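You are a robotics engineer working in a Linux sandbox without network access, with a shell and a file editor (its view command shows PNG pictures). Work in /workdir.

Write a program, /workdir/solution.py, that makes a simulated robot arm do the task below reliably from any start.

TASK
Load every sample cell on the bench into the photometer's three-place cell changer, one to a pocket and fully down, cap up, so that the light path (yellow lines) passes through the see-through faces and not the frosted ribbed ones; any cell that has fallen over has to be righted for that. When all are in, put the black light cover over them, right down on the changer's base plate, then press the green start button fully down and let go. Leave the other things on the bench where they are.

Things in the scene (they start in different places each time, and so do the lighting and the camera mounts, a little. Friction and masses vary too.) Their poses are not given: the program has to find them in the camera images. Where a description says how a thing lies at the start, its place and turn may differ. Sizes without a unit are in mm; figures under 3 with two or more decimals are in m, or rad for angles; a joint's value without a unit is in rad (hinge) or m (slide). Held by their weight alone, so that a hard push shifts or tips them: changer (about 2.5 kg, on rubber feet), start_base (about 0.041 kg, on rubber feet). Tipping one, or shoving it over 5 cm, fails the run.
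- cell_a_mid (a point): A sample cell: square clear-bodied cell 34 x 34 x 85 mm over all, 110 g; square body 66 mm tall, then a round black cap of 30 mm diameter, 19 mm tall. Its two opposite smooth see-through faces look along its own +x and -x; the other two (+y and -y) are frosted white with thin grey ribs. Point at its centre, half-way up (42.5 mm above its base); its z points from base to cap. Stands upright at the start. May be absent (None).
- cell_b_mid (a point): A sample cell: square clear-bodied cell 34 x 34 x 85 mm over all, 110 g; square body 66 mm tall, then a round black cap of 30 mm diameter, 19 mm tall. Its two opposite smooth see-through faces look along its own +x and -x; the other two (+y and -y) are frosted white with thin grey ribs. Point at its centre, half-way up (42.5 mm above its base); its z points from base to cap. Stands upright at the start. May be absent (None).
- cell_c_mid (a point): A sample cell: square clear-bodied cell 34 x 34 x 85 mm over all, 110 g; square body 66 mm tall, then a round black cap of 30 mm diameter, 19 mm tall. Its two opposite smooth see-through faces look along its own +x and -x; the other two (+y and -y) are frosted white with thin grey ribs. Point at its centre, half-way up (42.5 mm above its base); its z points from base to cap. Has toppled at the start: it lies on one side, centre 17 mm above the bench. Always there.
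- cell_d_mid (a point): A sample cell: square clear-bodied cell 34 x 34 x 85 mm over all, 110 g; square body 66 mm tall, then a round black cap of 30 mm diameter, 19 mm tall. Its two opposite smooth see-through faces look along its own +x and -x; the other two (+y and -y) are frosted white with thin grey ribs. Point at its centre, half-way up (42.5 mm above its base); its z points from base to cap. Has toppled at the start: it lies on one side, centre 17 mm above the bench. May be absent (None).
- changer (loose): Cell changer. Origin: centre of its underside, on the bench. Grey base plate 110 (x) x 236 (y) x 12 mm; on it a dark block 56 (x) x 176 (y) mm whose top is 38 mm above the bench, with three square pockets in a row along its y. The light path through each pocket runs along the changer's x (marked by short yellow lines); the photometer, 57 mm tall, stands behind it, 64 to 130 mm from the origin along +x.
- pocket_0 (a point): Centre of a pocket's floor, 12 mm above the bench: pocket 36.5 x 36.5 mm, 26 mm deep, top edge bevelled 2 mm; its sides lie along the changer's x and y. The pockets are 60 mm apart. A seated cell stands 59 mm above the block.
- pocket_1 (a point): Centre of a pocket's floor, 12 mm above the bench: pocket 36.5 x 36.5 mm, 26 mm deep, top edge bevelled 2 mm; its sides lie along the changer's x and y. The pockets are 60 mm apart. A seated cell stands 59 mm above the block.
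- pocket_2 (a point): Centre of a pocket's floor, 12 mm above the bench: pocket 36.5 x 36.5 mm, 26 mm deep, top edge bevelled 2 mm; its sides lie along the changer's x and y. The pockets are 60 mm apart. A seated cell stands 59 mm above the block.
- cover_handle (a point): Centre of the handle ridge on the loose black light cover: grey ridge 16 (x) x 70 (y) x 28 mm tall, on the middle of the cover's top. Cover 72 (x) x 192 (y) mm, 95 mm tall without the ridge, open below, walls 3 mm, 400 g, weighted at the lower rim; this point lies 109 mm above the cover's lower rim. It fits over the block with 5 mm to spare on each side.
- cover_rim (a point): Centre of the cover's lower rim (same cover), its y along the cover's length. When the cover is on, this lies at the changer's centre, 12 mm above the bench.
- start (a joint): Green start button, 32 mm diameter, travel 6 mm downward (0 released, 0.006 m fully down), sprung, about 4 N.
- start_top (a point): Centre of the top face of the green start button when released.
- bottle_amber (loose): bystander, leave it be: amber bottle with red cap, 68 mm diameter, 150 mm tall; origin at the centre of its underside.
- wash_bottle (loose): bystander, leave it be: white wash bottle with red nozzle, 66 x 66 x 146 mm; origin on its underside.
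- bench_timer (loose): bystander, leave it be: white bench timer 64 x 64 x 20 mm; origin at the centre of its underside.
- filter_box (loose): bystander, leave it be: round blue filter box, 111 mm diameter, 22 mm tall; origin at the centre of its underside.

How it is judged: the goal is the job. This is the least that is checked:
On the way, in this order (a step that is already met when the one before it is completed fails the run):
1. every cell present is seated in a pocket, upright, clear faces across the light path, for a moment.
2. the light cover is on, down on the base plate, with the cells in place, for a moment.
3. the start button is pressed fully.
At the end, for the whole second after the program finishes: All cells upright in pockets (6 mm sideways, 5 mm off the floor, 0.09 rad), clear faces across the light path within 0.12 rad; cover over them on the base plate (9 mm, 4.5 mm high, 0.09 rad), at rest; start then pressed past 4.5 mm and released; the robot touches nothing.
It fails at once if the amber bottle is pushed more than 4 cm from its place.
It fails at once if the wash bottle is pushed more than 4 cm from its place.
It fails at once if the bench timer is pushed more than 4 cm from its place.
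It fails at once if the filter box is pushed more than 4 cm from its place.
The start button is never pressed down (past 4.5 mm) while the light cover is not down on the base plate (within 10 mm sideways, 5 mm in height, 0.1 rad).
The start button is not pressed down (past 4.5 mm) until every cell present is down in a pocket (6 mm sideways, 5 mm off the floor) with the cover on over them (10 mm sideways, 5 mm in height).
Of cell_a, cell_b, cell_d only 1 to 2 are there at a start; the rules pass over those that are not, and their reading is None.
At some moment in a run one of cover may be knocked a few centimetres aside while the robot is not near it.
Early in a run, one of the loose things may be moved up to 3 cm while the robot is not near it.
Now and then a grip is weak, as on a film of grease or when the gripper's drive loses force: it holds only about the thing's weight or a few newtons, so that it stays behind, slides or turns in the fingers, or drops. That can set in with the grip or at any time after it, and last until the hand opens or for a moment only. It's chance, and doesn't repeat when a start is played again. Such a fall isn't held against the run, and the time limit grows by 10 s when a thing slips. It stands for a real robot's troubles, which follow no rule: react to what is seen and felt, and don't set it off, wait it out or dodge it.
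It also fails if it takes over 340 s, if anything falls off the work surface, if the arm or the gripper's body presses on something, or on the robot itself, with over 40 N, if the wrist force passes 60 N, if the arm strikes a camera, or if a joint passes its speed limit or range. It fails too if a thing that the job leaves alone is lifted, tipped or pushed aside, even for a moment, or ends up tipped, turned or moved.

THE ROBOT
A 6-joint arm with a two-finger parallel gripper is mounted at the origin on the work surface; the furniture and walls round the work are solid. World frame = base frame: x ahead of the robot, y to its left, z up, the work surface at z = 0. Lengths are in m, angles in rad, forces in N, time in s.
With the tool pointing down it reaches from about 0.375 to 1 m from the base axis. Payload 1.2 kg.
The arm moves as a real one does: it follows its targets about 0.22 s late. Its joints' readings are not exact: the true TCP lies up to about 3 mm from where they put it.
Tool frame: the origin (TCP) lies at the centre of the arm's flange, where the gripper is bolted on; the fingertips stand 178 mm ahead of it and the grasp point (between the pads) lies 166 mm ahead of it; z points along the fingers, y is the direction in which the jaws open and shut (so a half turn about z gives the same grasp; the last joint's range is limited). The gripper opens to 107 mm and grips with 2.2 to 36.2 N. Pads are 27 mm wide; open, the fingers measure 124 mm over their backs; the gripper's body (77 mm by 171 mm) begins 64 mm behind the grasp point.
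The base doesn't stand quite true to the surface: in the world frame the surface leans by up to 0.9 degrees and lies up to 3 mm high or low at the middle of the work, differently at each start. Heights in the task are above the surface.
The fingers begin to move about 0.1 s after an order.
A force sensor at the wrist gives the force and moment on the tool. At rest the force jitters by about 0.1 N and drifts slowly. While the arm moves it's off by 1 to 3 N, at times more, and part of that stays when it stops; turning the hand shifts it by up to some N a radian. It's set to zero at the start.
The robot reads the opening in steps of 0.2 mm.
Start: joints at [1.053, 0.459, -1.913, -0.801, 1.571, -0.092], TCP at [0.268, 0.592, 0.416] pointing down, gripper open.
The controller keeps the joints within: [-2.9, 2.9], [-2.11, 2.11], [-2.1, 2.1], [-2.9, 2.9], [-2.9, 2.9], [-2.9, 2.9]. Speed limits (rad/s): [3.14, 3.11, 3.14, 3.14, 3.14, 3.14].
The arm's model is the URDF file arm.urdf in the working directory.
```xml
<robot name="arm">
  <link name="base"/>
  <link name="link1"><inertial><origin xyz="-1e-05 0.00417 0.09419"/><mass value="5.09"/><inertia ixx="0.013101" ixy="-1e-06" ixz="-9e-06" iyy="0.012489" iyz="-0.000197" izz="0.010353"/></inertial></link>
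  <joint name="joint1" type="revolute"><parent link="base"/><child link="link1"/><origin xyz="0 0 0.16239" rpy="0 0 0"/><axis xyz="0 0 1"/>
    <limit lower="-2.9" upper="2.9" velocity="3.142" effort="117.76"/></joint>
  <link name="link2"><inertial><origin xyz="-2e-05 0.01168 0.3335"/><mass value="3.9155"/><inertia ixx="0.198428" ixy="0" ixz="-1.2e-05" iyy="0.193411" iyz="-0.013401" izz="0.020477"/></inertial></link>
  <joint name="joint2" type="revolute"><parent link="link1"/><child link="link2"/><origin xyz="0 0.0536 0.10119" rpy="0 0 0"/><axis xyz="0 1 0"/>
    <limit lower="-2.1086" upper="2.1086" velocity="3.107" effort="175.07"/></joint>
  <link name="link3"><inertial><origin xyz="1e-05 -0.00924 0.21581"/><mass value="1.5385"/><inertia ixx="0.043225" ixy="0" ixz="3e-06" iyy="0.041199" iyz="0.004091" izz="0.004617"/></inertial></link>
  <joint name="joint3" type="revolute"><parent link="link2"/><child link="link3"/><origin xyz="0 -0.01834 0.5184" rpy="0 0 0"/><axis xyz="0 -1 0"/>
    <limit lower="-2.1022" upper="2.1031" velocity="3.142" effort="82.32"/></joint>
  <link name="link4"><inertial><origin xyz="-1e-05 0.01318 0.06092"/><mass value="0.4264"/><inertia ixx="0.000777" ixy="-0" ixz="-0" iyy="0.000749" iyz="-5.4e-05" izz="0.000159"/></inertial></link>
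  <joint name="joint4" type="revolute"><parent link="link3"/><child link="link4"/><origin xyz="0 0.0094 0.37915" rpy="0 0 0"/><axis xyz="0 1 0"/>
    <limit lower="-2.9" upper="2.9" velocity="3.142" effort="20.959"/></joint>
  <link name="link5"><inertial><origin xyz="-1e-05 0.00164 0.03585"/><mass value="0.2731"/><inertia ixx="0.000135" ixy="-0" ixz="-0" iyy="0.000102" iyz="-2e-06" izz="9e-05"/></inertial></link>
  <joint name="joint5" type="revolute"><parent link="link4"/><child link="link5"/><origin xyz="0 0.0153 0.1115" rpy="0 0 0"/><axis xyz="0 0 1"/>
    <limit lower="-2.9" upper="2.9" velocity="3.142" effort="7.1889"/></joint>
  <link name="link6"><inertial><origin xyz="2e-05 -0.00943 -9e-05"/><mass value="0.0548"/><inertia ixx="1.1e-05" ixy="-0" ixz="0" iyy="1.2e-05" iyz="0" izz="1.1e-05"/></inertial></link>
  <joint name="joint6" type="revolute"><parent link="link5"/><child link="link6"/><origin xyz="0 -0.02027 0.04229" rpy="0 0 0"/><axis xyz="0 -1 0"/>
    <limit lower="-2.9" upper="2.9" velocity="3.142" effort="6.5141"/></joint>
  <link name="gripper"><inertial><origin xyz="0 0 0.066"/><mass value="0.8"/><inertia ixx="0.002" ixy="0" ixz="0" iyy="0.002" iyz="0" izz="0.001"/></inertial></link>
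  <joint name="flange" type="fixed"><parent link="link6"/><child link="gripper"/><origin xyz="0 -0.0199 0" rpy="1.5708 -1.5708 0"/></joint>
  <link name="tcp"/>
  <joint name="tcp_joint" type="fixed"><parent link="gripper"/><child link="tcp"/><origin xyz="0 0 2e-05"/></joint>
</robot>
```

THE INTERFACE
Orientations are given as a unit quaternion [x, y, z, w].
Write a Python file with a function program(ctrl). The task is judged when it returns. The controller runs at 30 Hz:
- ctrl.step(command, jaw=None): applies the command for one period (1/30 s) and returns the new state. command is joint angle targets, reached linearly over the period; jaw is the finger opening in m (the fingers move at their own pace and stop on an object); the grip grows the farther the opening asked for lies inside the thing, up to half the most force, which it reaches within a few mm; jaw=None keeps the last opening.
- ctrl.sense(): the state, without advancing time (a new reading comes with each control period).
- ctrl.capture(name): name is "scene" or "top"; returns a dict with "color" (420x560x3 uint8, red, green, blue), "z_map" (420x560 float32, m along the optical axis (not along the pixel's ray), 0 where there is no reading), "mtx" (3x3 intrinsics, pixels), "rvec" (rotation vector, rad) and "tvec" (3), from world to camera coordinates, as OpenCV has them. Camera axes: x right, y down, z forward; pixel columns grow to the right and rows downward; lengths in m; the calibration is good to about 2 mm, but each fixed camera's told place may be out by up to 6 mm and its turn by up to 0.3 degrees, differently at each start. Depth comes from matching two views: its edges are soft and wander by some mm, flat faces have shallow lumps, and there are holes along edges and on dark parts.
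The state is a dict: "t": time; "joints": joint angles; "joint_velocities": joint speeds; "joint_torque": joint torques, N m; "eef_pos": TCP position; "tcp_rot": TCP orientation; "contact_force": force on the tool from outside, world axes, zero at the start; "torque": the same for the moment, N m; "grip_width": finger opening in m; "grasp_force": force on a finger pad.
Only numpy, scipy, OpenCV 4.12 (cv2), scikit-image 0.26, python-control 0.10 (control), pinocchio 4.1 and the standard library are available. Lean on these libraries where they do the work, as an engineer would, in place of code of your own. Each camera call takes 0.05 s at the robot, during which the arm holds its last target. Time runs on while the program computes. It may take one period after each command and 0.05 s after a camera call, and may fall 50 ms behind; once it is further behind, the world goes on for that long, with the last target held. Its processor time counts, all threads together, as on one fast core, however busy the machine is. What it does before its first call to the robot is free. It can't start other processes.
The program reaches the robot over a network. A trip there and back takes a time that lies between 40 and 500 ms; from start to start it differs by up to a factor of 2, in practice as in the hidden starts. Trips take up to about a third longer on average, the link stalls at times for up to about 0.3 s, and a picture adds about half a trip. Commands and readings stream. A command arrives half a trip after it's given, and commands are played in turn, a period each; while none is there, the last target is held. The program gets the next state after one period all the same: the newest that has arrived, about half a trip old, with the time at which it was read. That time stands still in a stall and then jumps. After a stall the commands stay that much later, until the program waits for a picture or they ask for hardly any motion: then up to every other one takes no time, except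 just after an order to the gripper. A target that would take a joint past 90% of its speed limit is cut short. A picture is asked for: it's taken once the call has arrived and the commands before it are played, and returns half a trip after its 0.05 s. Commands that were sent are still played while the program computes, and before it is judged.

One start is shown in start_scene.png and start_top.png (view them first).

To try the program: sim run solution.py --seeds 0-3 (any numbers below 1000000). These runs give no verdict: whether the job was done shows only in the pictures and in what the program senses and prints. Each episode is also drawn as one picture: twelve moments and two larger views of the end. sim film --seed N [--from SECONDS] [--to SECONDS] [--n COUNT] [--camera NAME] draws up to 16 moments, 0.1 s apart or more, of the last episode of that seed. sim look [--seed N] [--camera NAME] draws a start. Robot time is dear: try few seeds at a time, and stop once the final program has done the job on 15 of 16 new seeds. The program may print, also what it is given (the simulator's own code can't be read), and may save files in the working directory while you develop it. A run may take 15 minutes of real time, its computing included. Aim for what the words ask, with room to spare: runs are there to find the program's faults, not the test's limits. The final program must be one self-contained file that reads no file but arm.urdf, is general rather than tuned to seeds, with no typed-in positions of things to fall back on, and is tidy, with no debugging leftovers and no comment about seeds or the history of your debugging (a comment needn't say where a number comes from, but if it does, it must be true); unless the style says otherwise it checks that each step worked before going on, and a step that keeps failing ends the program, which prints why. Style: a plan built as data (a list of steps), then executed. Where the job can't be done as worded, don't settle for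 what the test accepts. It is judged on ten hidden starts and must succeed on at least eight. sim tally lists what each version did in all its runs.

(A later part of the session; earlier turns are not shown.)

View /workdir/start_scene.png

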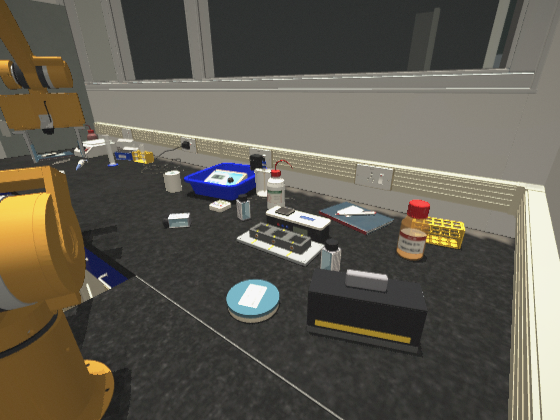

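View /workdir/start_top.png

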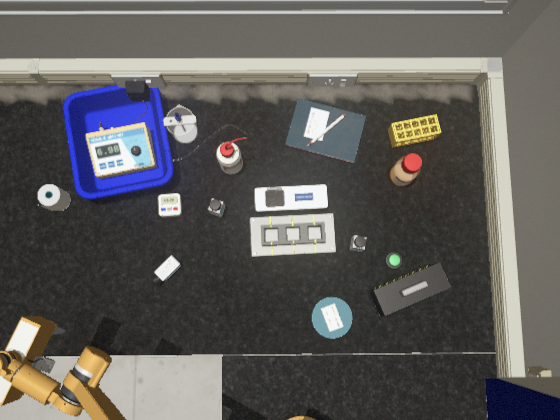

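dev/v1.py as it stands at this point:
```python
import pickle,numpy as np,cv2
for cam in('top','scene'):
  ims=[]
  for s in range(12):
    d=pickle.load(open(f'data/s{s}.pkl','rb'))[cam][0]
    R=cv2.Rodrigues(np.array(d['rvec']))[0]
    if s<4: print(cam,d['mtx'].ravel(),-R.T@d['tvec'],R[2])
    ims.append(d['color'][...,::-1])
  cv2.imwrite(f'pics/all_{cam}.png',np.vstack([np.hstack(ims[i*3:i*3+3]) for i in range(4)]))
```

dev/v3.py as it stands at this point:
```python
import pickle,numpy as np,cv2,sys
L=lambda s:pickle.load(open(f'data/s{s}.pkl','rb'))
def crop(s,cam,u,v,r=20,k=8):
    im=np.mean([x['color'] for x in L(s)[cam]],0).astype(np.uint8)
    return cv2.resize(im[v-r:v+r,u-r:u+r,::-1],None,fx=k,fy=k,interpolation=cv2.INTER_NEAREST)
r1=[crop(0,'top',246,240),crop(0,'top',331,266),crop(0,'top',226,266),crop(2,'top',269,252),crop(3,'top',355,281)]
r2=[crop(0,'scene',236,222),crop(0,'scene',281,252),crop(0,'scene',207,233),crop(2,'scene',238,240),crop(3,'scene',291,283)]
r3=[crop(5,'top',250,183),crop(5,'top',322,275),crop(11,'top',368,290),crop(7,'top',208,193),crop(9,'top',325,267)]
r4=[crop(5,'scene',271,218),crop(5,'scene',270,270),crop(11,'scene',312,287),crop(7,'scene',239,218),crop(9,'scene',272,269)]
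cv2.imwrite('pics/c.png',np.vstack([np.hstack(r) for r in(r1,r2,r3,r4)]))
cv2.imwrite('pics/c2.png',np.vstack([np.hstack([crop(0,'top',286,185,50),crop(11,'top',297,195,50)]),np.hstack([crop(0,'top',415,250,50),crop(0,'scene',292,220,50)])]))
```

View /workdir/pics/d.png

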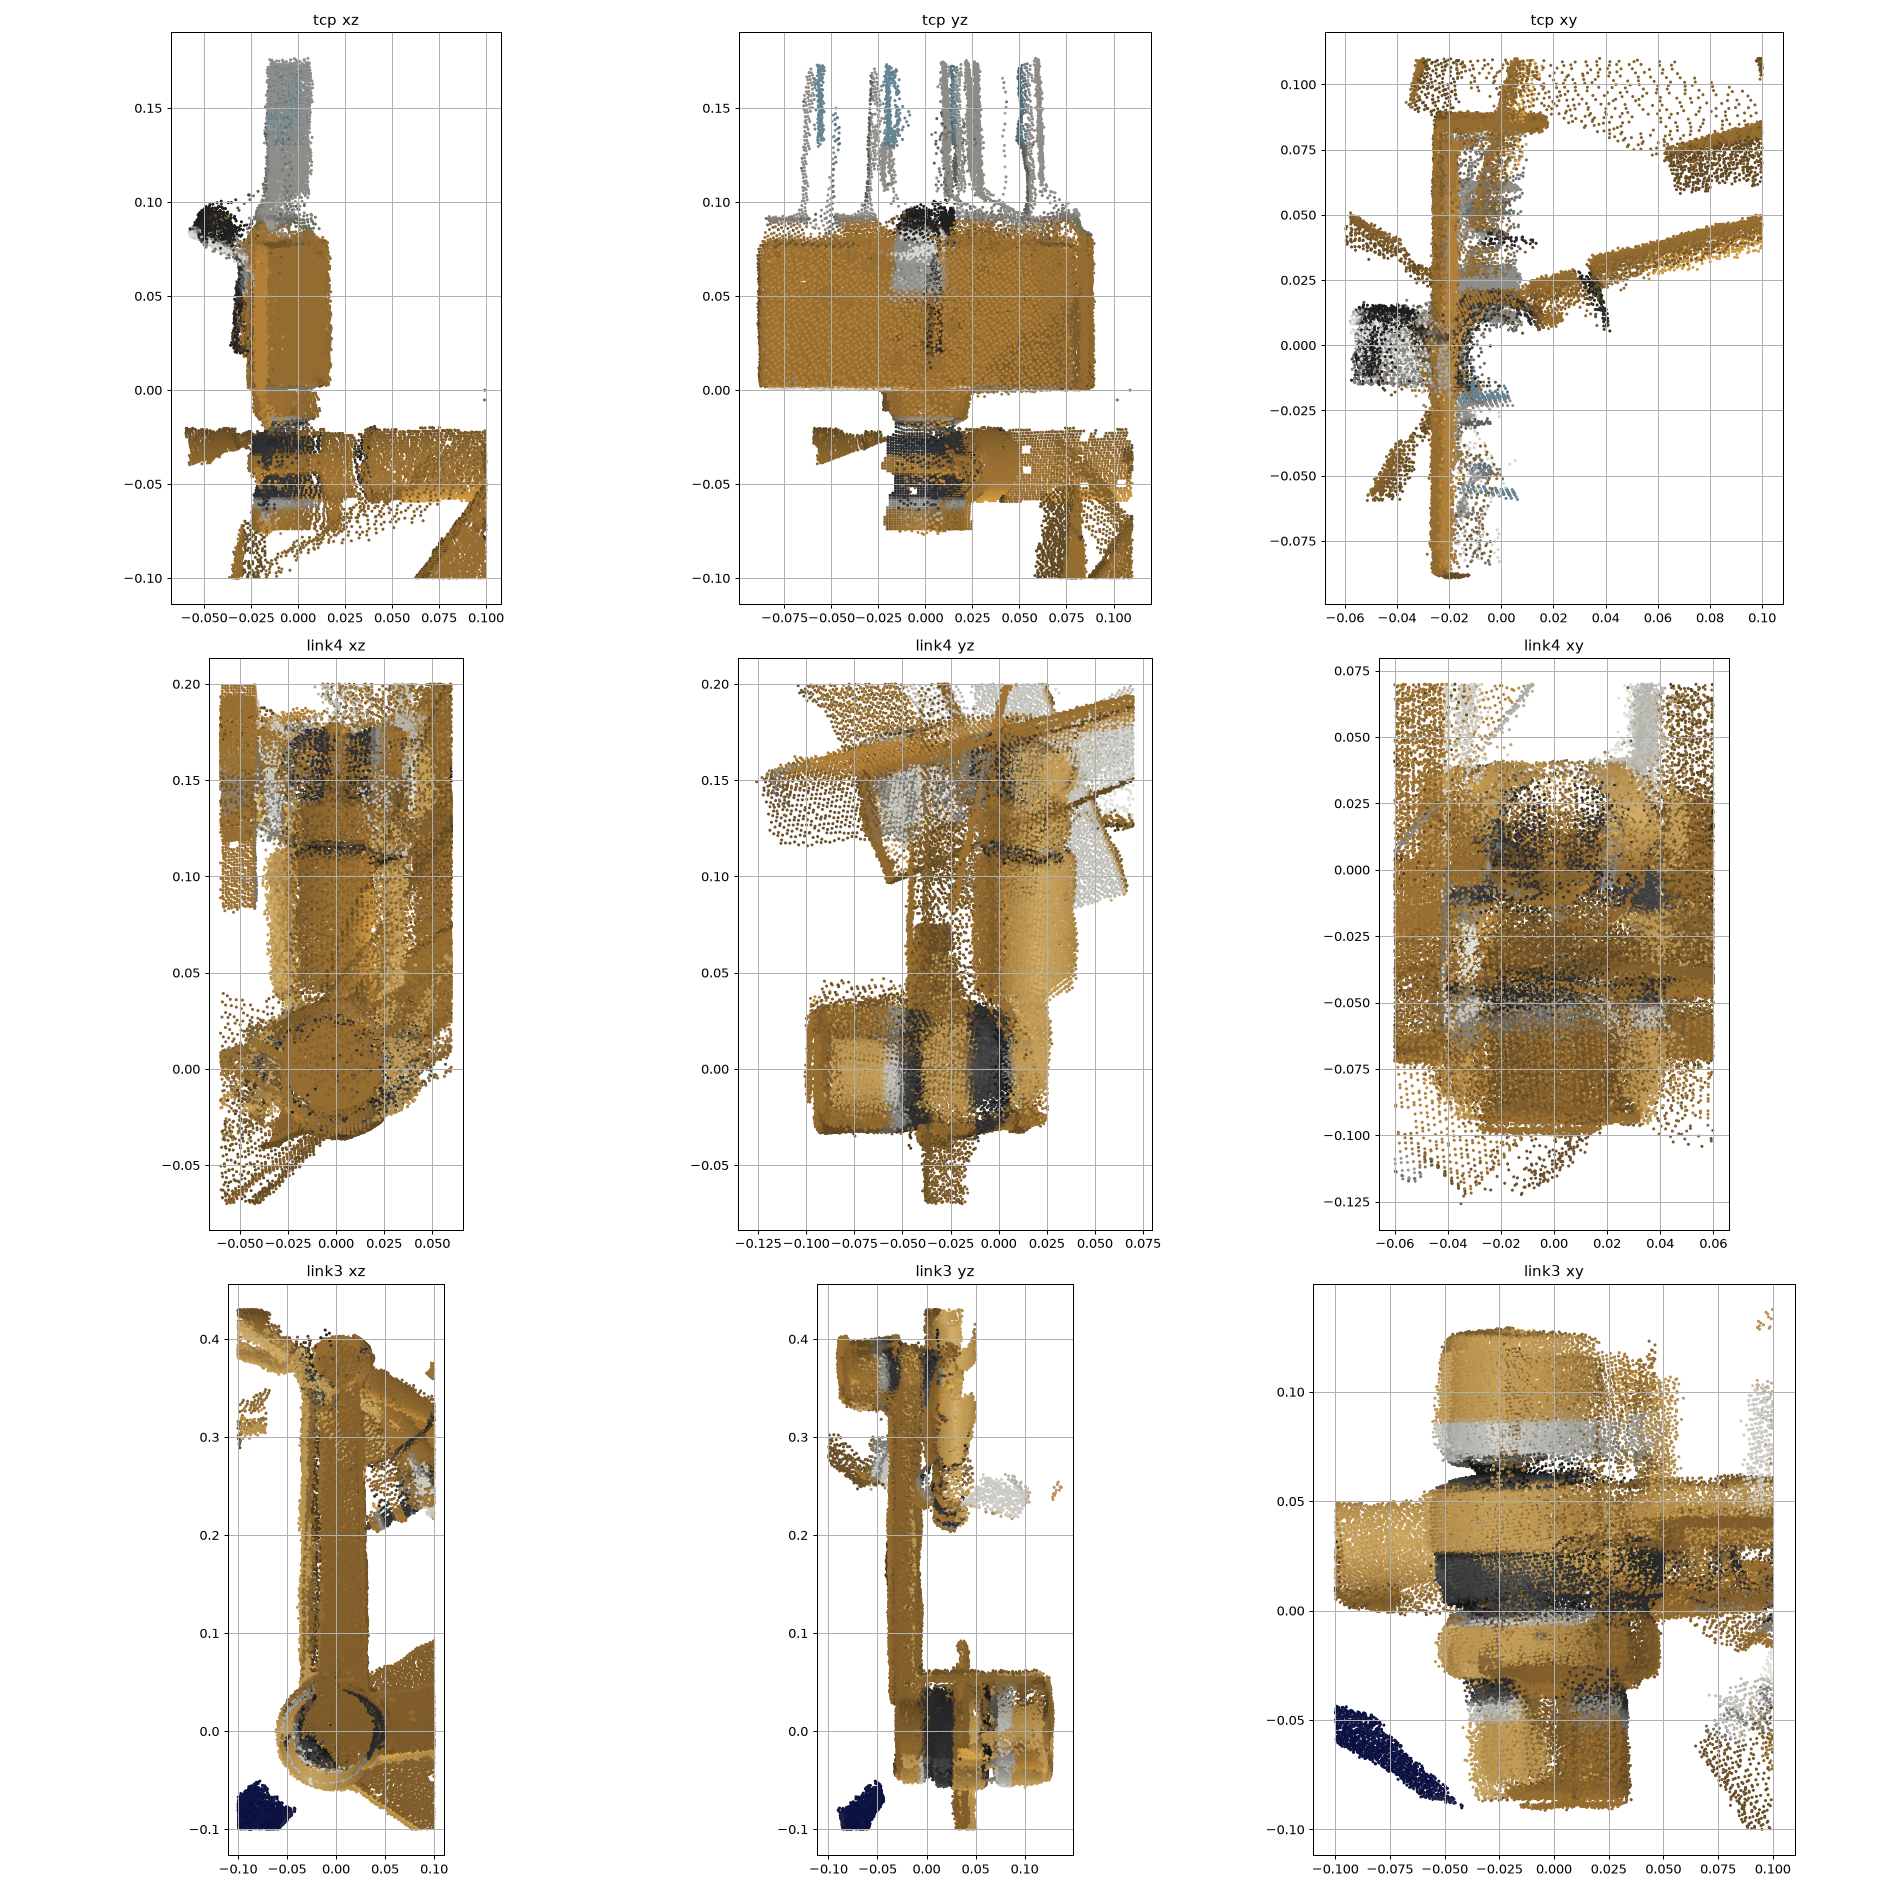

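```bash
cd /workdir; mkdir -p src; cat > src/a_head.py <<'E'
"""Load the sample cells into the photometer's changer, cover them and press start.

The arm parks aside and surveys the bench with both cameras, builds a list of steps from what it
sees, and executes it. Every step is checked; after a failed one the rest of the list is built anew.
All poses are 4x4 matrices in the bench frame, whose z = 0 is the bench top. Units: m, rad, N, s.
"""
from collections import Counter
from dataclasses import dataclass, field
from itertools import product
from typing import Callable

import cv2
import numpy as np
import pinocchio as pin
from scipy import ndimage
from scipy.optimize import least_squares
from scipy.spatial.transform import Rotation
from scipy.special import expit

cv2.setNumThreads(1)

# Things. A box is (low corner, high corner) in its owner's frame.
CELL_WIDTH, CELL_BODY, CELL_HEIGHT, CAP_RADIUS = 0.034, 0.066, 0.085, 0.015
CELL_BOX = ((-0.017, -0.017, 0.0), (0.017, 0.017, CELL_BODY))  # origin: centre of the base
CAP_BOX = ((-0.015, -0.015, CELL_BODY), (0.015, 0.015, CELL_HEIGHT))
PLATE_TOP, BLOCK_TOP = 0.012, 0.038
PLATE_BOX = ((-0.055, -0.118, 0.0), (0.055, 0.118, PLATE_TOP))
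BLOCK_BOX = ((-0.028, -0.088, PLATE_TOP), (0.028, 0.088, BLOCK_TOP))
PHOTOMETER_BOX = ((0.064, -0.095, 0.0), (0.130, 0.095, 0.057))
POCKET_YS, POCKET_WIDTH = (-0.06, 0.0, 0.06), 0.0365
COVER_TOP = 0.095
COVER_BOX = ((-0.036, -0.096, 0.0), (0.036, 0.096, COVER_TOP))  # origin: centre of the rim
HANDLE_BOX = ((-0.008, -0.035, COVER_TOP), (0.008, 0.035, 0.123))
BUTTON_RADIUS, BUTTON_TRAVEL = 0.016, 0.006

# The map of the bench covers the arm's working area.
MAP_ORIGIN, MAP_SHAPE, MAP_STEP = np.array([0.1, -0.66]), (250, 360), 0.004
WORK_RADII = (0.30, 0.86)


class StepFailed(Exception):
    """A step did not work; the job may go on from a new survey."""


# ---------------------------------------------------------------- geometry

def shift(x=0.0, y=0.0, z=0.0):
    pose = np.eye(4)
    pose[:3, 3] = x, y, z
    return pose


def turn(rotvec, about=(0.0, 0.0, 0.0)):
    pose = np.eye(4)
    pose[:3, :3] = pin.exp3(np.asarray(rotvec, float))
    pose[:3, 3] = about - pose[:3, :3] @ about
    return pose


def planar(x, y, yaw, z=0.0):
    return shift(x, y, z) @ turn((0, 0, yaw))


def apply(pose, points):
    return np.asarray(points) @ pose[:3, :3].T + pose[:3, 3]


def local(pose, points):
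    return (np.asarray(points) - pose[:3, 3]) @ pose[:3, :3]


def yaw_of(pose):
    return np.arctan2(pose[1, 0], pose[0, 0])


def tilt_of(pose):
    return np.arccos(np.clip(pose[2, 2], -1, 1))


def wrap(angle, period=2 * np.pi):
    return (angle + period / 2) % period - period / 2


def levelled(pose, axis=2):
    """The pose turned as little as possible so that the given axis of it is vertical."""
    up = pose[:3, axis] * np.sign(pose[2, axis])
    fix = Rotation.align_vectors([[0, 0, 1.0]], [up])[0].as_rotvec()
    return turn(fix, pose[:3, 3]) @ pose


def box_distance(box, points):
    """Signed distance of points from a box."""
    low, high = np.array(box)
    gap = np.abs(points - (low + high) / 2) - (high - low) / 2
    return np.linalg.norm(np.maximum(gap, 0), axis=-1) + np.minimum(gap.max(-1), 0)


def box_points(box, spacing):
    """Points spread over a box's surface."""
    axes = [np.linspace(a, b, int(np.ceil((b - a) / spacing)) + 1) for a, b in zip(*box)]
    points = np.array(list(product(*axes)))
    return points[box_distance(box, points) > -1e-6]


def prism_faces(outline, low, high):
    """The faces of an upright prism over a counter-clockwise outline, each counter-clockwise from outside."""
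    below, above = (np.c_[outline, np.full(len(outline), z)] for z in (low, high))
    sides = [np.array([below[i - 1], below[i], above[i], above[i - 1]]) for i in range(len(outline))]
    return sides, above, below[::-1]


def box_solid(box):
    """A solid is a list of (colour name, face). The box's sides come in the order -x, -y, +x, +y."""
    (x0, y0, z0), (x1, y1, z1) = box
    sides, top, bottom = prism_faces([(x0, y0), (x1, y0), (x1, y1), (x0, y1)], z0, z1)
    return list(enumerate(sides + [top, bottom]))


def round_solid(radius, low, high):
    angles = np.linspace(0, 2 * np.pi, 12, endpoint=False)
    sides, top, _ = prism_faces(1.02 * radius * np.c_[np.cos(angles), np.sin(angles)], low, high)
    return [("side", face) for face in sides] + [("top", top)]


E
cat > src/b_vision.py <<'E'
# ---------------------------------------------------------------- vision

class View:
    """Several pictures from one camera, merged and placed in the bench frame."""

    def __init__(self, shots, correction):
        self.color = np.mean([s["color"] for s in shots], axis=0, dtype=np.float32)
        depths = np.array([s["z_map"] for s in shots])
        readings = (depths > 0).sum(0)
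        self.valid = readings > 0
        self.depth = depths.sum(0) / np.maximum(readings, 1)
        self.mtx = np.asarray(shots[0]["mtx"])
        self.pose = correction @ np.linalg.inv(shift(*np.ravel(shots[0]["tvec"])) @ turn(np.ravel(shots[0]["rvec"])))
        rows, columns = np.indices(self.depth.shape)
        self.rays = np.dstack([columns, rows, np.ones_like(rows)]) @ np.linalg.inv(self.mtx).T
        self.points = apply(self.pose, self.rays * self.depth[..., None])
        step = cv2.morphologyEx(self.depth.astype(np.float32), cv2.MORPH_GRADIENT, np.ones((3, 3)))
        self.smooth = self.valid & (step < 0.025)

    def project(self, points):
        """Pixel coordinates and depths of points."""
        image = local(self.pose, points) @ self.mtx.T
        return image[..., :2] / image[..., 2:], image[..., 2]

    def sample(self, image, points):
        pixels = np.rint(self.project(points)[0]).astype(int)
        return image[np.clip(pixels[:, 1], 0, image.shape[0] - 1), np.clip(pixels[:, 0], 0, image.shape[1] - 1)]


def in_work_area(points):
    radius = np.hypot(points[..., 0], points[..., 1])
    return (radius > WORK_RADII[0]) & (radius < WORK_RADII[1]) & (points[..., 0] > 0.25) & (np.abs(points[..., 1]) < 0.62)


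def bench_levelling(view):
    """The correction that brings the bench top, as this view has it, to z = 0."""
    points = view.points[view.smooth & in_work_area(view.points) & (np.abs(view.points[..., 2]) < 0.025)][::5]
    middle = np.median(points, axis=0)
    points = points - middle
    a, b, c = least_squares(lambda p: points[:, :2] @ p[:2] + p[2] - points[:, 2], np.zeros(3),
                            loss="cauchy", f_scale=0.002).x
    return shift(middle[0], middle[1], -c) @ turn((-b, a, 0)) @ shift(*-middle)


MAP_POINTS = np.dstack([*(np.indices(MAP_SHAPE) * MAP_STEP + MAP_ORIGIN[:, None, None]), np.zeros(MAP_SHAPE)])


def map_index(points):
    index = np.rint((points[..., :2] - MAP_ORIGIN) / MAP_STEP).astype(int)
    return np.clip(index[..., 0], 0, MAP_SHAPE[0] - 1), np.clip(index[..., 1], 0, MAP_SHAPE[1] - 1)


def disc(radius):
    size = 2 * round(radius / MAP_STEP) + 1
    return cv2.getStructuringElement(cv2.MORPH_ELLIPSE, (size, size))


def footprint(pose, boxes, margin=0.0):
    """Map mask of what lies under boxes at a pose."""
    mask = np.zeros(MAP_SHAPE, np.uint8)
    for box in boxes:
        corners = (apply(pose, list(product(*zip(*box))))[:, :2] - MAP_ORIGIN) / MAP_STEP
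        cv2.fillConvexPoly(mask, cv2.convexHull(np.rint(corners[:, ::-1] * 16).astype(np.int32)), 1, shift=4)
    return cv2.dilate(mask, disc(margin)) > 0


def height_map(view):
    """Heights over the bench from the top view, without the parked arm. Gaps take the nearest reading."""
    x, y, z = np.moveaxis(view.points, -1, 0)
    arm = view.valid & (z > 0.19) & (x < 0.5) & (y > -0.2)
    points = view.points[view.valid & ~ndimage.binary_dilation(arm, iterations=5)]
    index = np.ravel_multi_index(map_index(points), MAP_SHAPE)
    count = np.bincount(index, minlength=np.prod(MAP_SHAPE)).reshape(MAP_SHAPE)
    total = np.bincount(index, points[:, 2], count.size).reshape(MAP_SHAPE)
    gap, nearest = ndimage.distance_transform_edt(count == 0, return_indices=True)
    heights = (total / np.maximum(count, 1))[tuple(nearest)]
    heights[gap * MAP_STEP > 0.03] = -1.0
    return cv2.medianBlur(heights.astype(np.float32), 3)


def fit_outline(view, solids, pose, blurs=(1.6, 0.7), keep=None):
    """Refine x, y and yaw of a pose by drawing its solids, back to front, over the colour picture.

    Every face and the background take the colour that suits them best, so lighting hardly matters.
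    keep selects pixels by their 3-D points. Returns the pose and the share of contrast left unexplained.
    """
    pixels, depths = view.project(apply(pose, np.vstack([f for solid in solids for _, f in solid])))
    region = np.zeros(view.depth.shape, np.uint8)
    cv2.fillConvexPoly(region, cv2.convexHull(np.rint(pixels).astype(np.int32)), 1)
    reach = 2 * int(2 + 1.5 * blurs[0]) + 1
    region = cv2.dilate(region, np.ones((reach, reach))) > 0
    region &= ~(view.valid & (view.depth < depths.min() - 0.03))
    if keep is not None:
        region &= keep(view.points)
    rows, columns = np.nonzero(region)
    if len(rows) < 40:
        return pose, 1.0
    grid = np.c_[columns, rows].astype(np.float32)

    def moved(p):
        return shift(p[0], p[1]) @ turn((0, 0, p[2]), pose[:3, 3]) @ pose

    def misfit(p, blur, colors):
        layers, at = {"background": np.ones(len(grid), np.float32)}, moved(p)
        for number, solid in enumerate(solids):
            drawn = Counter()
            for name, face in solid:
                corners = view.project(apply(at, face))[0].astype(np.float32)
                edges = np.roll(corners, -1, 0) - corners
                inward = edges[:, ::-1] * np.float32([1, -1])
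                offsets = (inward * corners).sum(1)
                if offsets.sum() < -0.5:
                    scale = 1.7 / blur / np.linalg.norm(edges, axis=1)
                    drawn[number, name] += expit((grid @ inward.T - offsets) * scale).prod(1)
            hidden = np.clip(sum(drawn.values()), 0, 1)
            layers = {key: layer * (1 - hidden) for key, layer in layers.items()} | drawn
        cover = np.column_stack(list(layers.values())).astype(float)
        paint = np.linalg.solve(cover.T @ cover + 0.05 * np.eye(len(layers)), cover.T @ colors)
        return (cover @ paint - colors).ravel()

    p, size = np.zeros(3), np.ptp(np.vstack([f for _, f in solids[0]]), axis=0).max()
    unit = np.array([0.001, 0.001, 0.002 / size])
    for blur in blurs:
        colors = cv2.GaussianBlur(view.color, (0, 0), np.sqrt(max(blur ** 2 - 0.4, 0.1)))[rows, columns]
        fit = least_squares(lambda u: misfit((u - 100) * unit, blur, colors), 100 + p / unit, diff_step=1e-3,
                            loss="soft_l1", f_scale=15, max_nfev=10, ftol=1e-3, xtol=2e-4)
        p = (fit.x - 100) * unit
    return moved(p), np.mean(fit.fun ** 2) / np.mean(colors.var(axis=0))


def fit_points(points, distance, pose, centre):
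    """Refine all of a pose so that depth points lie on the shape. Returns the pose and the mean misfit."""
    pivot = apply(pose, centre)

    def moved(p):
        return shift(*p[:3]) @ turn(p[3:], pivot) @ pose

    fit = least_squares(lambda p: np.r_[distance(local(moved(p), points)), 0.5 * p[:3], 0.015 * p[3:]], np.zeros(6),
                        x_scale=[0.003] * 3 + [0.1] * 3, loss="cauchy", f_scale=0.002, max_nfev=20, ftol=1e-3)
    return moved(fit.x), np.minimum(np.abs(fit.fun[:-6]), 0.008).mean()


def blobs(mask):
    """For each patch of a map mask: the patch, its centre, its length and width, and its heading."""
    labels, count = ndimage.label(cv2.morphologyEx(mask.astype(np.uint8), cv2.MORPH_OPEN, np.ones((3, 3))))
    for label in range(1, count + 1):
        patch = labels == label
        centre, size, angle = cv2.minAreaRect(MAP_POINTS[patch][:, :2].astype(np.float32))
        if in_work_area(np.array(centre)):
            heading = np.radians(angle) + (np.pi / 2 if size[1] > size[0] else 0)
            yield patch, np.array(centre), max(size) + MAP_STEP, min(size) + MAP_STEP, heading


def changer_heights(pose, points, margin=0.0, pockets=True):
    """Height of the changer's top over points."""
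    x, y, _ = np.moveaxis(local(pose, points), -1, 0)
    heights = np.zeros(x.shape, np.float32)
    for low, high in (PLATE_BOX, BLOCK_BOX, PHOTOMETER_BOX):
        heights[(x > low[0] - margin) & (x < high[0] + margin) & (np.abs(y) < high[1] + margin)] = high[2]
    for pocket_y in POCKET_YS if pockets else ():
        heights[np.maximum(np.abs(x), np.abs(y - pocket_y)) < POCKET_WIDTH / 2 - margin] = PLATE_TOP
    return heights


def fit_changer(view, pose, blurs):
    """Fit the outline of the base plate, which stays in sight whatever stands on it."""
    def near_rim(points):
        at = local(pose, points)
        return (at[..., 2] < 0.025) & (box_distance(BLOCK_BOX, at) > 0.012)

    return fit_outline(view, [box_solid(PLATE_BOX)], pose, blurs, near_rim)[0]


def find_changer(top, heights, last):
    half = 36
    window = np.dstack([*(np.indices((2 * half + 1,) * 2) - half) * MAP_STEP, np.zeros((2 * half + 1,) * 2)])
    clipped = np.clip(heights, 0, 0.045)
    yaws = np.arange(-np.pi, np.pi, 0.07) if last is None else yaw_of(last) + np.arange(-4, 5) * 0.07
    matches = []
    for yaw in yaws:
        template = np.minimum(changer_heights(planar(0, 0, yaw), window), 0.045)
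        near = (changer_heights(planar(0, 0, yaw), window, 0.012) > 0).astype(np.float32)
        misfit, _, (column, row), _ = cv2.minMaxLoc(cv2.matchTemplate(clipped, template, cv2.TM_SQDIFF, mask=near))
        matches.append((misfit / near.sum(), *MAP_POINTS[row + half, column + half, :2], yaw))
    misfit, x, y, yaw = min(matches)
    if np.sqrt(misfit) > 0.016:
        raise StepFailed("the changer is not in sight")
    return fit_changer(top, planar(x, y, yaw), (1.6, 0.7))


def cover_distance(points):
    return np.minimum(box_distance(COVER_BOX, points), box_distance(HANDLE_BOX, points))


def points_over(views, mask, floor):
    """Depth points of the views that lie over a map mask and above a map of heights."""
    rows, columns = np.nonzero(mask)
    low, high = MAP_POINTS[rows.min(), columns.min()], MAP_POINTS[rows.max(), columns.max()]
    found = []
    for view in views:
        x, y, z = np.moveaxis(view.points, -1, 0)
        points = view.points[view.smooth & (x > low[0]) & (x < high[0]) & (y > low[1]) & (y < high[1]) & (z < 0.25)]
        index = map_index(points)
        points = points[mask[index] & (points[:, 2] > floor[index] + 0.008)]
        found.append(points[::1 + len(points) // 500])
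    return np.vstack(found)


def find_cover(top, side, heights, changer):
    """The cover's pose, or None. It is known by its dark top, which is larger than anything else that tall."""
    dark = top.sample(top.color.max(-1), (MAP_POINTS + heights[..., None] * [0, 0, 1]).reshape(-1, 3)) < 110
    support = changer_heights(changer, MAP_POINTS, 0.008, pockets=False)
    fits = []
    for level in (0.075, 0.11, 0.15):
        tall = (heights > level) & (heights < 0.25)
        shade = ndimage.binary_fill_holes(cv2.morphologyEx((tall & dark.reshape(MAP_SHAPE)).astype(np.uint8),
                                                           cv2.MORPH_CLOSE, disc(0.004)))
        for patch, centre, length, width, heading in blobs(shade):
            if 0.15 < length < 0.25 and 0.055 < width < 0.13:
                start = planar(*centre, heading - np.pi / 2, np.median(heights[patch]) - COVER_TOP)
                points = points_over((top, side), cv2.dilate(patch.astype(np.uint8), disc(0.012)) > 0, support)
                fits.append(fit_points(points, cover_distance, start, (0, 0, COVER_TOP)))
        if fits:
            break
    pose, misfit = min(fits, key=lambda fit: fit[1], default=(None, 1.0))
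    if misfit > 0.004:
        return None
    rest = min((0.0, PLATE_TOP), key=lambda z: abs(z - pose[2, 3]))
    if tilt_of(pose) < 0.05 and abs(pose[2, 3] - rest) < 0.005:
        pose = planar(*apply(pose, (0, 0, COVER_TOP))[:2], yaw_of(pose), rest)
    lid = [box_solid(COVER_BOX), box_solid(HANDLE_BOX)]
    return fit_outline(top, lid, pose, keep=lambda p: box_distance(HANDLE_BOX, local(pose, p)) < 0.022)[0]


def find_button(top):
    """Centre of the green button's top, or None."""
    red, green, blue = np.moveaxis(top.color, -1, 0)
    mask = (green > 1.35 * red) & (green > 1.2 * blue) & (green > 60) & top.valid & in_work_area(top.points)
    labels, count = ndimage.label(mask & (top.points[..., 2] < 0.06))
    if count == 0:
        return None
    patch = labels == 1 + np.argmax(np.bincount(labels.ravel())[1:])
    if patch.sum() < 40:
        return None
    height = np.median(top.points[ndimage.binary_erosion(patch, iterations=2)][:, 2])
    start = shift(*top.points[patch][:, :2].mean(0), height)
    return fit_outline(top, [round_solid(BUTTON_RADIUS, -BUTTON_TRAVEL, 0)], start)[0][:3, 3]


@dataclass
class Cell:
    pose: np.ndarray    # its x looks through the see-through faces
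    state: str          # "standing", "fallen" (any other way on or over the bench), "seated" or "misfit" (in a pocket)
    pocket: int | None = None


CELL_SOLIDS = [box_solid(CELL_BOX), round_solid(CAP_RADIUS, CELL_BODY, CELL_HEIGHT)]
CELL_MIDDLE = np.array([0, 0, CELL_HEIGHT / 2])


def cell_distance(points):
    cap = np.maximum(np.hypot(points[:, 0], points[:, 1]) - CAP_RADIUS, np.abs(points[:, 2] - 0.07) - 0.015)
    return np.minimum(box_distance(CELL_BOX, points), cap)


def surface_color(view, pose, face):
    """Mean colour of the middle of a face and the number of pixels it rests on."""
    spread = np.array([(a, b) for a in np.linspace(0.25, 0.75, 4) for b in np.linspace(0.15, 0.85, 8)])
    corners = apply(pose, face)
    across, along = corners[1] - corners[0], corners[3] - corners[0]
    points = corners[0] + spread @ [across, along]
    normal, sight = np.cross(across, along), view.pose[:3, 3] - points.mean(0)
    area = normal @ sight / np.linalg.norm(sight) ** 3 * view.mtx[0, 0] ** 2
    seen = view.sample(view.depth, points) > view.project(points)[1] - 0.015
    if area <= 0 or not seen.any():
        return np.ones(3), 0.0
    return view.sample(view.color, points)[seen].mean(0), area * seen.mean()


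def window_evidence(views, whites, pose):
    """Positive if the cell's x faces are the see-through ones, which look blue; negative if its y faces are."""
    evidence = 0.0
    for view, white in zip(views, whites):
        for number, face in CELL_SOLIDS[0][:4]:
            color, area = surface_color(view, pose, face)
            red, green, blue = color / white
            blueness = np.clip(((green + blue) / 2 / red - 1.06) / 0.06, -1, 1)
            evidence += max(area - 25, 0) * blueness * (-1) ** number
    return evidence


def cap_contrast(views, pose):
    """How much brighter the base end of a cell looks than its cap end."""
    contrast = 0.0
    for view in views:
        ends = [view.sample(view.color, apply(pose, [(x, y, z) for x, y in product((-0.006, 0.006), repeat=2)]))
                for z in (0.010, CELL_HEIGHT - 0.010)]
        contrast += ends[0].mean() - ends[1].mean()
    return contrast / len(views)


def settle_cell(top, side, pose):
    """Snap a cell's depth pose to standing or lying flat, if it nearly does, and refine it by its outline."""
    axis = int(np.argmax(np.abs(pose[2, :3])))
    if abs(pose[2, axis]) < np.cos(0.16):
        return pose
    middle = apply(pose, CELL_MIDDLE)
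    pose = levelled(pose, axis)
    base = middle[2] - (CELL_HEIGHT if axis == 2 else CELL_WIDTH) / 2
    rest = min((0.0, PLATE_TOP, BLOCK_TOP), key=lambda z: abs(z - base))
    if abs(rest - base) < 0.006:
        middle[2] += rest - base
    pose = shift(*middle - apply(pose, CELL_MIDDLE)) @ pose
    if axis < 2:
        return fit_outline(top, CELL_SOLIDS[:1], pose)[0]
    if pose[2, 2] < 0:
        return pose
    fits = [fit_outline(top, CELL_SOLIDS, pose @ turn((0, 0, yaw)), (1.2, 0.7)) for yaw in (0, 0.52, -0.52)]
    return min(fits, key=lambda fit: fit[1])[0]


def find_cells(top, side, heights, changer, cover, whites):
    support = changer_heights(changer, MAP_POINTS, 0.006, pockets=False)
    free = np.ones(MAP_SHAPE, bool) if cover is None else ~footprint(cover, [COVER_BOX], 0.008)
    cells = []
    for level in (0.026, 0.044, 0.07):
        raised = (heights > np.maximum(level, support + 0.016)) & free
        for patch, centre, length, width, heading in blobs(raised):
            peak = np.percentile(heights[patch], 90)
            if not (0.02 < width < 0.06 and length < 0.11 and peak < 0.15):
                continue
            near = cv2.dilate(patch.astype(np.uint8), disc(0.008)) > 0
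            points = points_over((top, side), near & free, np.maximum(support, level - 0.022))
            if len(points) < 30:
                continue
            if length < 0.062:
                starts = [planar(*centre, heading + yaw, peak - CELL_HEIGHT) for yaw in (0, 0.52, -0.52)]
            else:
                lying = planar(*centre, heading, np.median(heights[patch]) - CELL_WIDTH / 2)
                starts = [lying @ turn((0, pitch, 0)) @ shift(*-CELL_MIDDLE) for pitch in (np.pi / 2, 1.0, 2.1)]
            pose, misfit = min((fit_points(points, cell_distance, start, CELL_MIDDLE) for start in starts),
                               key=lambda fit: fit[1])
            views = (top,) if tilt_of(pose) > 0.8 else (side,)
            contrast = cap_contrast(views, pose)
            if contrast < 0:
                pose = pose @ turn((np.pi, 0, 0), CELL_MIDDLE)
            DEBUG("cell?", level, centre, length, width, peak, misfit, contrast, tilt_of(pose), pose[2, 3])
            if misfit > 0.0035 or abs(contrast) < 25:
                continue
            pose = settle_cell(top, side, pose)
            evidence = window_evidence((top, side), whites, pose)
            DEBUG("   evidence", evidence)
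            if evidence < 0:
                pose = pose @ turn((0, 0, np.pi / 2))
            cells.append(classify_cell(pose, changer))
            free &= ~footprint(pose, [CELL_BOX, CAP_BOX], 0.008)
    return cells


def classify_cell(pose, changer):
    x, y, z = local(changer, pose[:3, 3])
    pocket = int(np.argmin(np.abs(y - np.array(POCKET_YS))))
    if tilt_of(pose) < 0.4 and np.hypot(x, y - POCKET_YS[pocket]) < 0.012:
        across = abs(wrap(yaw_of(pose) - yaw_of(changer), np.pi)) < np.pi / 4
        down = tilt_of(pose) < 0.01 and z < PLATE_TOP + 0.004
        return Cell(pose, "seated" if across and down else "misfit", pocket)
    return Cell(pose, "standing" if tilt_of(pose) < 0.01 else "fallen")


@dataclass
class Scene:
    side: View
    heights: np.ndarray
    changer: np.ndarray
    cover: np.ndarray | None
    button: np.ndarray | None
    cells: list

    def having(self, *states):
        return [cell for cell in self.cells if cell.state in states]

    @property
    def covered(self):
        if self.cover is None:
            return False
        x, y, z = local(self.changer, self.cover[:3, 3])
        askew = abs(wrap(yaw_of(self.cover) - yaw_of(self.changer), np.pi))
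        return np.hypot(x, y) < 0.009 and abs(z - PLATE_TOP) < 0.004 and askew < 0.09 and tilt_of(self.cover) < 0.05


class Eyes:
    """Both cameras, each levelled on the bench, and the side one shifted to agree with the top one."""

    def __init__(self, ctrl):
        self.ctrl = ctrl
        self.corrections = {"top": np.eye(4), "scene": np.eye(4)}
        self.changer = None
        self.world_from_bench = None

    def view(self, name, count=1):
        return View([self.ctrl.capture(name) for _ in range(count)], self.corrections[name])

    def align(self):
        shots = {name: [self.ctrl.capture(name) for _ in range(2)] for name in self.corrections}
        levelling = {name: bench_levelling(View(shots[name], np.eye(4))) for name in shots}
        top, side = (View(shots[name], levelling[name]) for name in ("top", "scene"))
        self.changer = find_changer(top, height_map(top), None)
        from_side = fit_changer(side, fit_changer(side, self.changer, (4.0, 2.0)), (1.6, 0.7))
        offset = self.changer[:3, 3] - from_side[:3, 3]
        self.corrections = {"top": levelling["top"], "scene": shift(*offset) @ levelling["scene"]}
        self.world_from_bench = np.linalg.inv(levelling["top"])
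        DEBUG("align", offset, yaw_of(self.changer) - yaw_of(from_side), levelling["top"][2], levelling["scene"][2])

    def survey(self):
        top, side = self.view("top", 3), self.view("scene")
        heights = height_map(top)
        changer = self.changer = find_changer(top, heights, self.changer)
        plate = apply(changer, [(x, y, PLATE_TOP) for x in (-0.046, -0.04) for y in (-0.1, -0.08, -0.03, 0.03, 0.08, 0.1)])
        white = np.median(top.sample(top.color, plate), axis=0)
        cover = find_cover(top, side, heights, changer)
        cells = find_cells(top, side, heights, changer, cover, (white, white))
        self.top = top
        return Scene(side, heights, changer, cover, find_button(top), cells)


E
cat > dev/off.py <<'E'
import pickle,sys,time,numpy as np,cv2,os
os.environ['OPENBLAS_NUM_THREADS']='1'
np.set_printoptions(precision=4,suppress=True,linewidth=160)
def load(parts=('a_head','b_vision'),verbose=True):
    import types
    m=types.ModuleType('sol');sys.modules['sol']=m
    m.DEBUG=(lambda *a:print(*[np.round(x,4) if not isinstance(x,str) else x for x in a])) if verbose else (lambda *a:None)
    for p in parts: exec(compile(open(f'/workdir/src/{p}.py').read(),p,'exec'),m.__dict__)
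    return m
class Fake:
    def __init__(s,d):s.d=d;s.i={'top':0,'scene':0}
    def capture(s,n):s.i[n]+=1;return s.d[n][s.i[n]%len(s.d[n])]
def overlay(S,view,pose,solids,r=20,k=6,centre=(0,0,.04)):
    u,v=np.rint(view.project(S.apply(pose,centre))[0]).astype(int)
    im=cv2.getRectSubPix(view.color.astype(np.uint8),(2*r+1,2*r+1),(int(u),int(v)))[...,::-1]
    im=cv2.resize(im,None,fx=k,fy=k,interpolation=cv2.INTER_NEAREST)
    for si,sol in enumerate(solids):
        for n,f in sol:
            if n=='side':continue
            W=S.apply(pose,f)
            if np.cross(W[1]-W[0],W[2]-W[1])@(view.pose[:3,3]-W[0])<0:continue
            p=(view.project(W)[0]-[u-r,v-r]+.5)*k-.5
            cv2.polylines(im,[np.rint(p*16).astype(np.int32)],True,(0,0,255),1,cv2.LINE_AA,4)
            if si==0 and n in(0,2):cv2.circle(im,tuple(np.rint(p.mean(0)).astype(int)),3,(255,0,0),-1)
    return cv2.resize(im,(240,240))
def tiles(ims,n=8):
    ims=ims+[ims[0]*0]*(-len(ims)%n);return np.vstack([np.hstack(ims[i:i+n]) for i in range(0,len(ims),n)])
if __name__=='__main__':
    S=load();ims=[];im2=[]
    for s in map(int,sys.argv[1:]):
        print('--- seed',s);e=S.Eyes(Fake(pickle.load(open(f'data/s{s}.pkl','rb'))));t=time.process_time();e.align();t1=time.process_time();sc=e.survey()
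        print('time',t1-t,time.process_time()-t1,[c.state for c in sc.cells],'button',sc.button,'cover',None if sc.cover is None else sc.cover[:3,3])
        for c in sc.cells: ims+=[overlay(S,v,c.pose,S.CELL_SOLIDS) for v in(e.top,sc.side)]
        for v in(e.top,sc.side):
            im2.append(overlay(S,v,sc.changer,[S.box_solid(S.PLATE_BOX),S.box_solid(S.BLOCK_BOX)],50,5))
            if sc.cover is not None:im2.append(overlay(S,v,sc.cover,[S.box_solid(S.COVER_BOX),S.box_solid(S.HANDLE_BOX)],40,5,(0,0,.1)))
    cv2.imwrite('pics/c.png',tiles(ims));cv2.imwrite('pics/c2.png',tiles(im2))
E
OPENBLAS_NUM_THREADS=1 python3 dev/off.py 0 1 2 3 4 5 6 7 8 9 10 11
```

```text
--- seed 0
align [0.0058 0.004  0.    ] 0.0056 [-0.0008 -0.0086  1.     -0.0001] [ 0.0041 -0.0128  0.9999 -0.0076]
cell? 0.026 [ 0.478 -0.05 ] 0.04 0.04 0.0831 0.0011 104.5 0.0199 -0.0013
   evidence -377.1069
cell? 0.026 [0.4745 0.2401] 0.0729 0.0283 0.0322 0.0016 194.5555 1.5945 0.0145
   evidence -457.7149
cell? 0.026 [0.546 0.182] 0.04 0.04 0.0809 0.0013 100.8333 0.0502 -0.0027
   evidence -235.4114
time 1.068013386 1.0464213999999998 ['standing', 'fallen', 'standing'] button [ 0.5897 -0.0935  0.0218] cover [ 0.5147 -0.2631  0.    ]
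--- seed 1
align [-0.0098  0.0083  0.    ] 0.0036 [ 0.0117 -0.0025  0.9999 -0.0065] [ 0.0118 -0.0024  0.9999 -0.0044]
cell? 0.026 [0.508 0.22 ] 0.0792 0.036 0.0382 0.002 183.8055 1.6366 0.0212
   evidence -502.7771
cell? 0.026 [0.498 0.004] 0.044 0.04 0.0837 0.0011 155.0 0.0444 -0.001
   evidence -342.9294
time 0.82356645 0.49526566699999997 ['fallen', 'standing'] button [ 0.5416 -0.2807  0.0195] cover [ 0.631  -0.2471  0.    ]
--- seed 2
align [ 0.0055 -0.0033  0.    ] 0.0014 [-0.0059 -0.012   0.9999 -0.0025] [-0.0036 -0.0148  0.9999  0.0062]
cell? 0.026 [0.4952 0.1076] 0.0761 0.0331 0.0326 0.0018 -126.0556 1.6742 0.0191
   evidence 511.196
cell? 0.026 [0.5999 0.3435] 0.0774 0.0348 0.0356 0.0019 184.3056 1.6626 0.0195
   evidence -213.0397
cell? 0.026 [0.692 0.094] 0.044 0.04 0.078 0.0016 111.8333 0.1167 -0.0041
   evidence -187.1746
time 0.803023907 0.657209237 ['fallen', 'fallen', 'standing'] button [ 0.4718 -0.2376  0.0222] cover [ 0.478 -0.359  0.   ]
--- seed 3
align [ 0.003  -0.0053  0.    ] -0.0043 [-0.0152 -0.0003  0.9999  0.0104] [-0.0172 -0.001   0.9999  0.0136]
cell? 0.026 [ 0.4106 -0.1296] 0.0467 0.0409 0.0822 0.0009 125.25 0.0073 -0.0011
   evidence -460.3104
cell? 0.026 [0.5164 0.1068] 0.0698 0.0293 0.0318 0.002 183.5556 1.4663 0.0086
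   evidence -434.187
cell? 0.07 [0.766 0.192] 0.072 0.06 0.1457 0.0026 42.0 0.285 0.0623
   evidence -104.0529
time 0.7320778110000008 0.5957379919999992 ['standing', 'fallen', 'fallen'] button [ 0.5951 -0.3185  0.0182] cover [ 0.4538 -0.3312  0.    ]
--- seed 4
align [-0.0024 -0.0002  0.    ] -0.0083 [ 0.0096  0.0017  1.     -0.0112] [ 0.0116  0.0031  0.9999 -0.0103]
cell? 0.026 [ 0.3535 -0.008 ] 0.054 0.032 0.0275 0.0032 -158.4167 1.915 0.0206
   evidence 203.5381
cell? 0.026 [0.4158 0.1432] 0.0837 0.0315 0.0364 0.0017 -127.1111 1.6739 0.0215
   evidence 205.2853
cell? 0.026 [0.442 0.452] 0.076 0.032 0.0338 0.0017 181.9445 1.5562 0.014
   evidence -317.3284
cell? 0.026 [0.456 0.038] 0.04 0.036 0.084 0.0011 122.1667 0.0315 -0.0006
   evidence 263.2734
cell? 0.07 [0.782 0.208] 0.072 0.06 0.144 0.0026 21.1667 0.1799 0.0592
time 0.756255307 0.6362503209999995 ['fallen', 'fallen', 'fallen', 'standing'] button [ 0.4043 -0.12    0.0221] cover [ 0.5489 -0.2282  0.    ]
--- seed 5
align [ 0.0004 -0.0018  0.    ] -0.0084 [-0.0002 -0.0134  0.9999  0.0075] [ 0.0018 -0.011   0.9999  0.0011]
cell? 0.026 [ 0.438 -0.04 ] 0.044 0.04 0.0837 0.0009 111.75 0.0646 -0.0009
   evidence -316.2222
cell? 0.026 [0.5224 0.1106] 0.0739 0.037 0.0343 0.0019 186.0278 1.5637 0.0154
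   evidence -349.9147
cell? 0.026 [0.697 0.155] 0.0493 0.0464 0.083 0.0016 163.9167 0.0624 -0.0012
   evidence -159.3977
time 0.7209690489999989 0.7443420540000005 ['standing', 'fallen', 'standing'] button [ 0.3218 -0.2971  0.0187] cover [ 0.4967 -0.2315  0.    ]
--- seed 6
align [-0.0014 -0.006   0.    ] -0.0033 [ 0.0077  0.0004  1.     -0.0088] [ 0.0091 -0.0024  1.     -0.0096]
cell? 0.026 [0.4242 0.0029] 0.0758 0.0321 0.0337 0.0017 -112.8611 1.6563 0.0201
   evidence 11.6898
cell? 0.026 [0.4324 0.1912] 0.0773 0.0326 0.0339 0.0018 176.9722 1.6344 0.0175
   evidence -450.0609
cell? 0.026 [0.584 0.216] 0.044 0.044 0.0828 0.0015 142.75 0.0055 -0.0008
   evidence 194.0279
time 0.7258166629999998 0.5474627650000006 ['fallen', 'fallen', 'standing'] button [ 0.5616 -0.313   0.02  ] cover [ 0.6538 -0.2365  0.    ]
--- seed 7
align [0.0062 0.0022 0.    ] 0.0032 [-0.0143 -0.0133  0.9998  0.0039] [-0.0052 -0.0139  0.9999  0.0046]
cell? 0.026 [0.4451 0.1018] 0.0826 0.0321 0.0318 0.0017 -119.3889 1.6234 0.0167
   evidence 423.9931
cell? 0.026 [0.5032 0.2424] 0.072 0.0326 0.0351 0.0017 181.8056 1.5835 0.0163
   evidence -340.2801
cell? 0.026 [0.662 0.252] 0.048 0.036 0.0823 0.0015 101.4167 0.0171 -0.0018
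   evidence -204.4035
time 0.7535963940000006 0.6428132589999986 ['fallen', 'fallen', 'standing'] button [ 0.4689 -0.1213  0.0201] cover [ 0.6531 -0.2838  0.    ]
--- seed 8
align [-0.0047 -0.0008  0.    ] 0.0022 [ 0.0073  0.0013  1.     -0.0027] [ 0.0012  0.0039  1.     -0.0011]
cell? 0.026 [ 0.434 -0.098] 0.048 0.04 0.0846 0.0011 100.5 0.0147 -0.0004
   evidence 381.6592
cell? 0.026 [0.5329 0.2297] 0.0789 0.0307 0.0329 0.0016 187.6667 1.5977 0.016
   evidence -92.2934
cell? 0.026 [0.64 0.18] 0.044 0.044 0.0804 0.0014 100.6667 0.0953 -0.0021
   evidence -180.9862
cell? 0.07 [0.782 0.232] 0.072 0.06 0.1422 0.0026 -50.4722 0.3876 0.0612
   evidence -248.8925
time 0.8559113019999991 0.7115768439999997 ['standing', 'fallen', 'standing', 'fallen'] button [ 0.3607 -0.28    0.0192] cover [ 0.4629 -0.3115  0.    ]
--- seed 9
align [-0.0045 -0.0096  0.    ] -0.0024 [ 0.0094  0.0066  0.9999 -0.0028] [ 0.0088  0.0014  1.     -0.008 ]
cell? 0.026 [ 0.4704 -0.0382] 0.0884 0.0345 0.0395 0.002 -116.0278 1.6628 0.0249
   evidence -133.3088
cell? 0.026 [0.47 0.45] 0.072 0.032 0.0358 0.0017 192.2778 1.5818 0.0167
   evidence -150.1388
cell? 0.026 [0.519 0.253] 0.0436 0.0408 0.0837 0.0016 44.25 0.119 -0.0005
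   evidence 23.5492
time 0.7699676909999997 0.6098036189999991 ['fallen', 'fallen', 'standing'] button [ 0.4129 -0.1549  0.0223] cover [ 0.4605 -0.3397  0.    ]
--- seed 10
align [-0.0156  0.002   0.    ] -0.0465 [ 0.0091 -0.0103  0.9999 -0.0066] [ 0.0098 -0.008   0.9999 -0.0109]
cell? 0.026 [ 0.473  -0.1236] 0.0501 0.0486 0.0822 0.0016 135.6667 0.0169 -0.0016
   evidence 216.8509
cell? 0.026 [0.56  0.118] 0.08 0.036 0.0364 0.0019 178.25 1.6528 0.02
   evidence -170.5197
time 0.8612426830000004 0.5904628579999986 ['standing', 'fallen'] button [ 0.3772 -0.2515  0.0172] cover [ 0.4708 -0.2801  0.    ]
--- seed 11
align [ 0.009  -0.0016  0.    ] -0.0163 [-0.0052  0.0061  1.      0.0121] [-0.003   0.0065  1.      0.0046]
cell? 0.026 [ 0.414 -0.16 ] 0.044 0.04 0.0829 0.0011 145.0833 0.0239 -0.001
   evidence -304.1872
cell? 0.026 [0.476 0.354] 0.08 0.036 0.0347 0.002 145.25 1.583 0.0159
   evidence -200.8359
cell? 0.026 [0.5176 0.0373] 0.0783 0.0339 0.0337 0.0028 -121.5 1.6993 0.0205
   evidence 230.2458
time 0.849537681000001 0.6250442370000009 ['standing', 'fallen', 'fallen'] button [ 0.5695 -0.1339  0.0231] cover [ 0.6313 -0.2269  0.    ]
```

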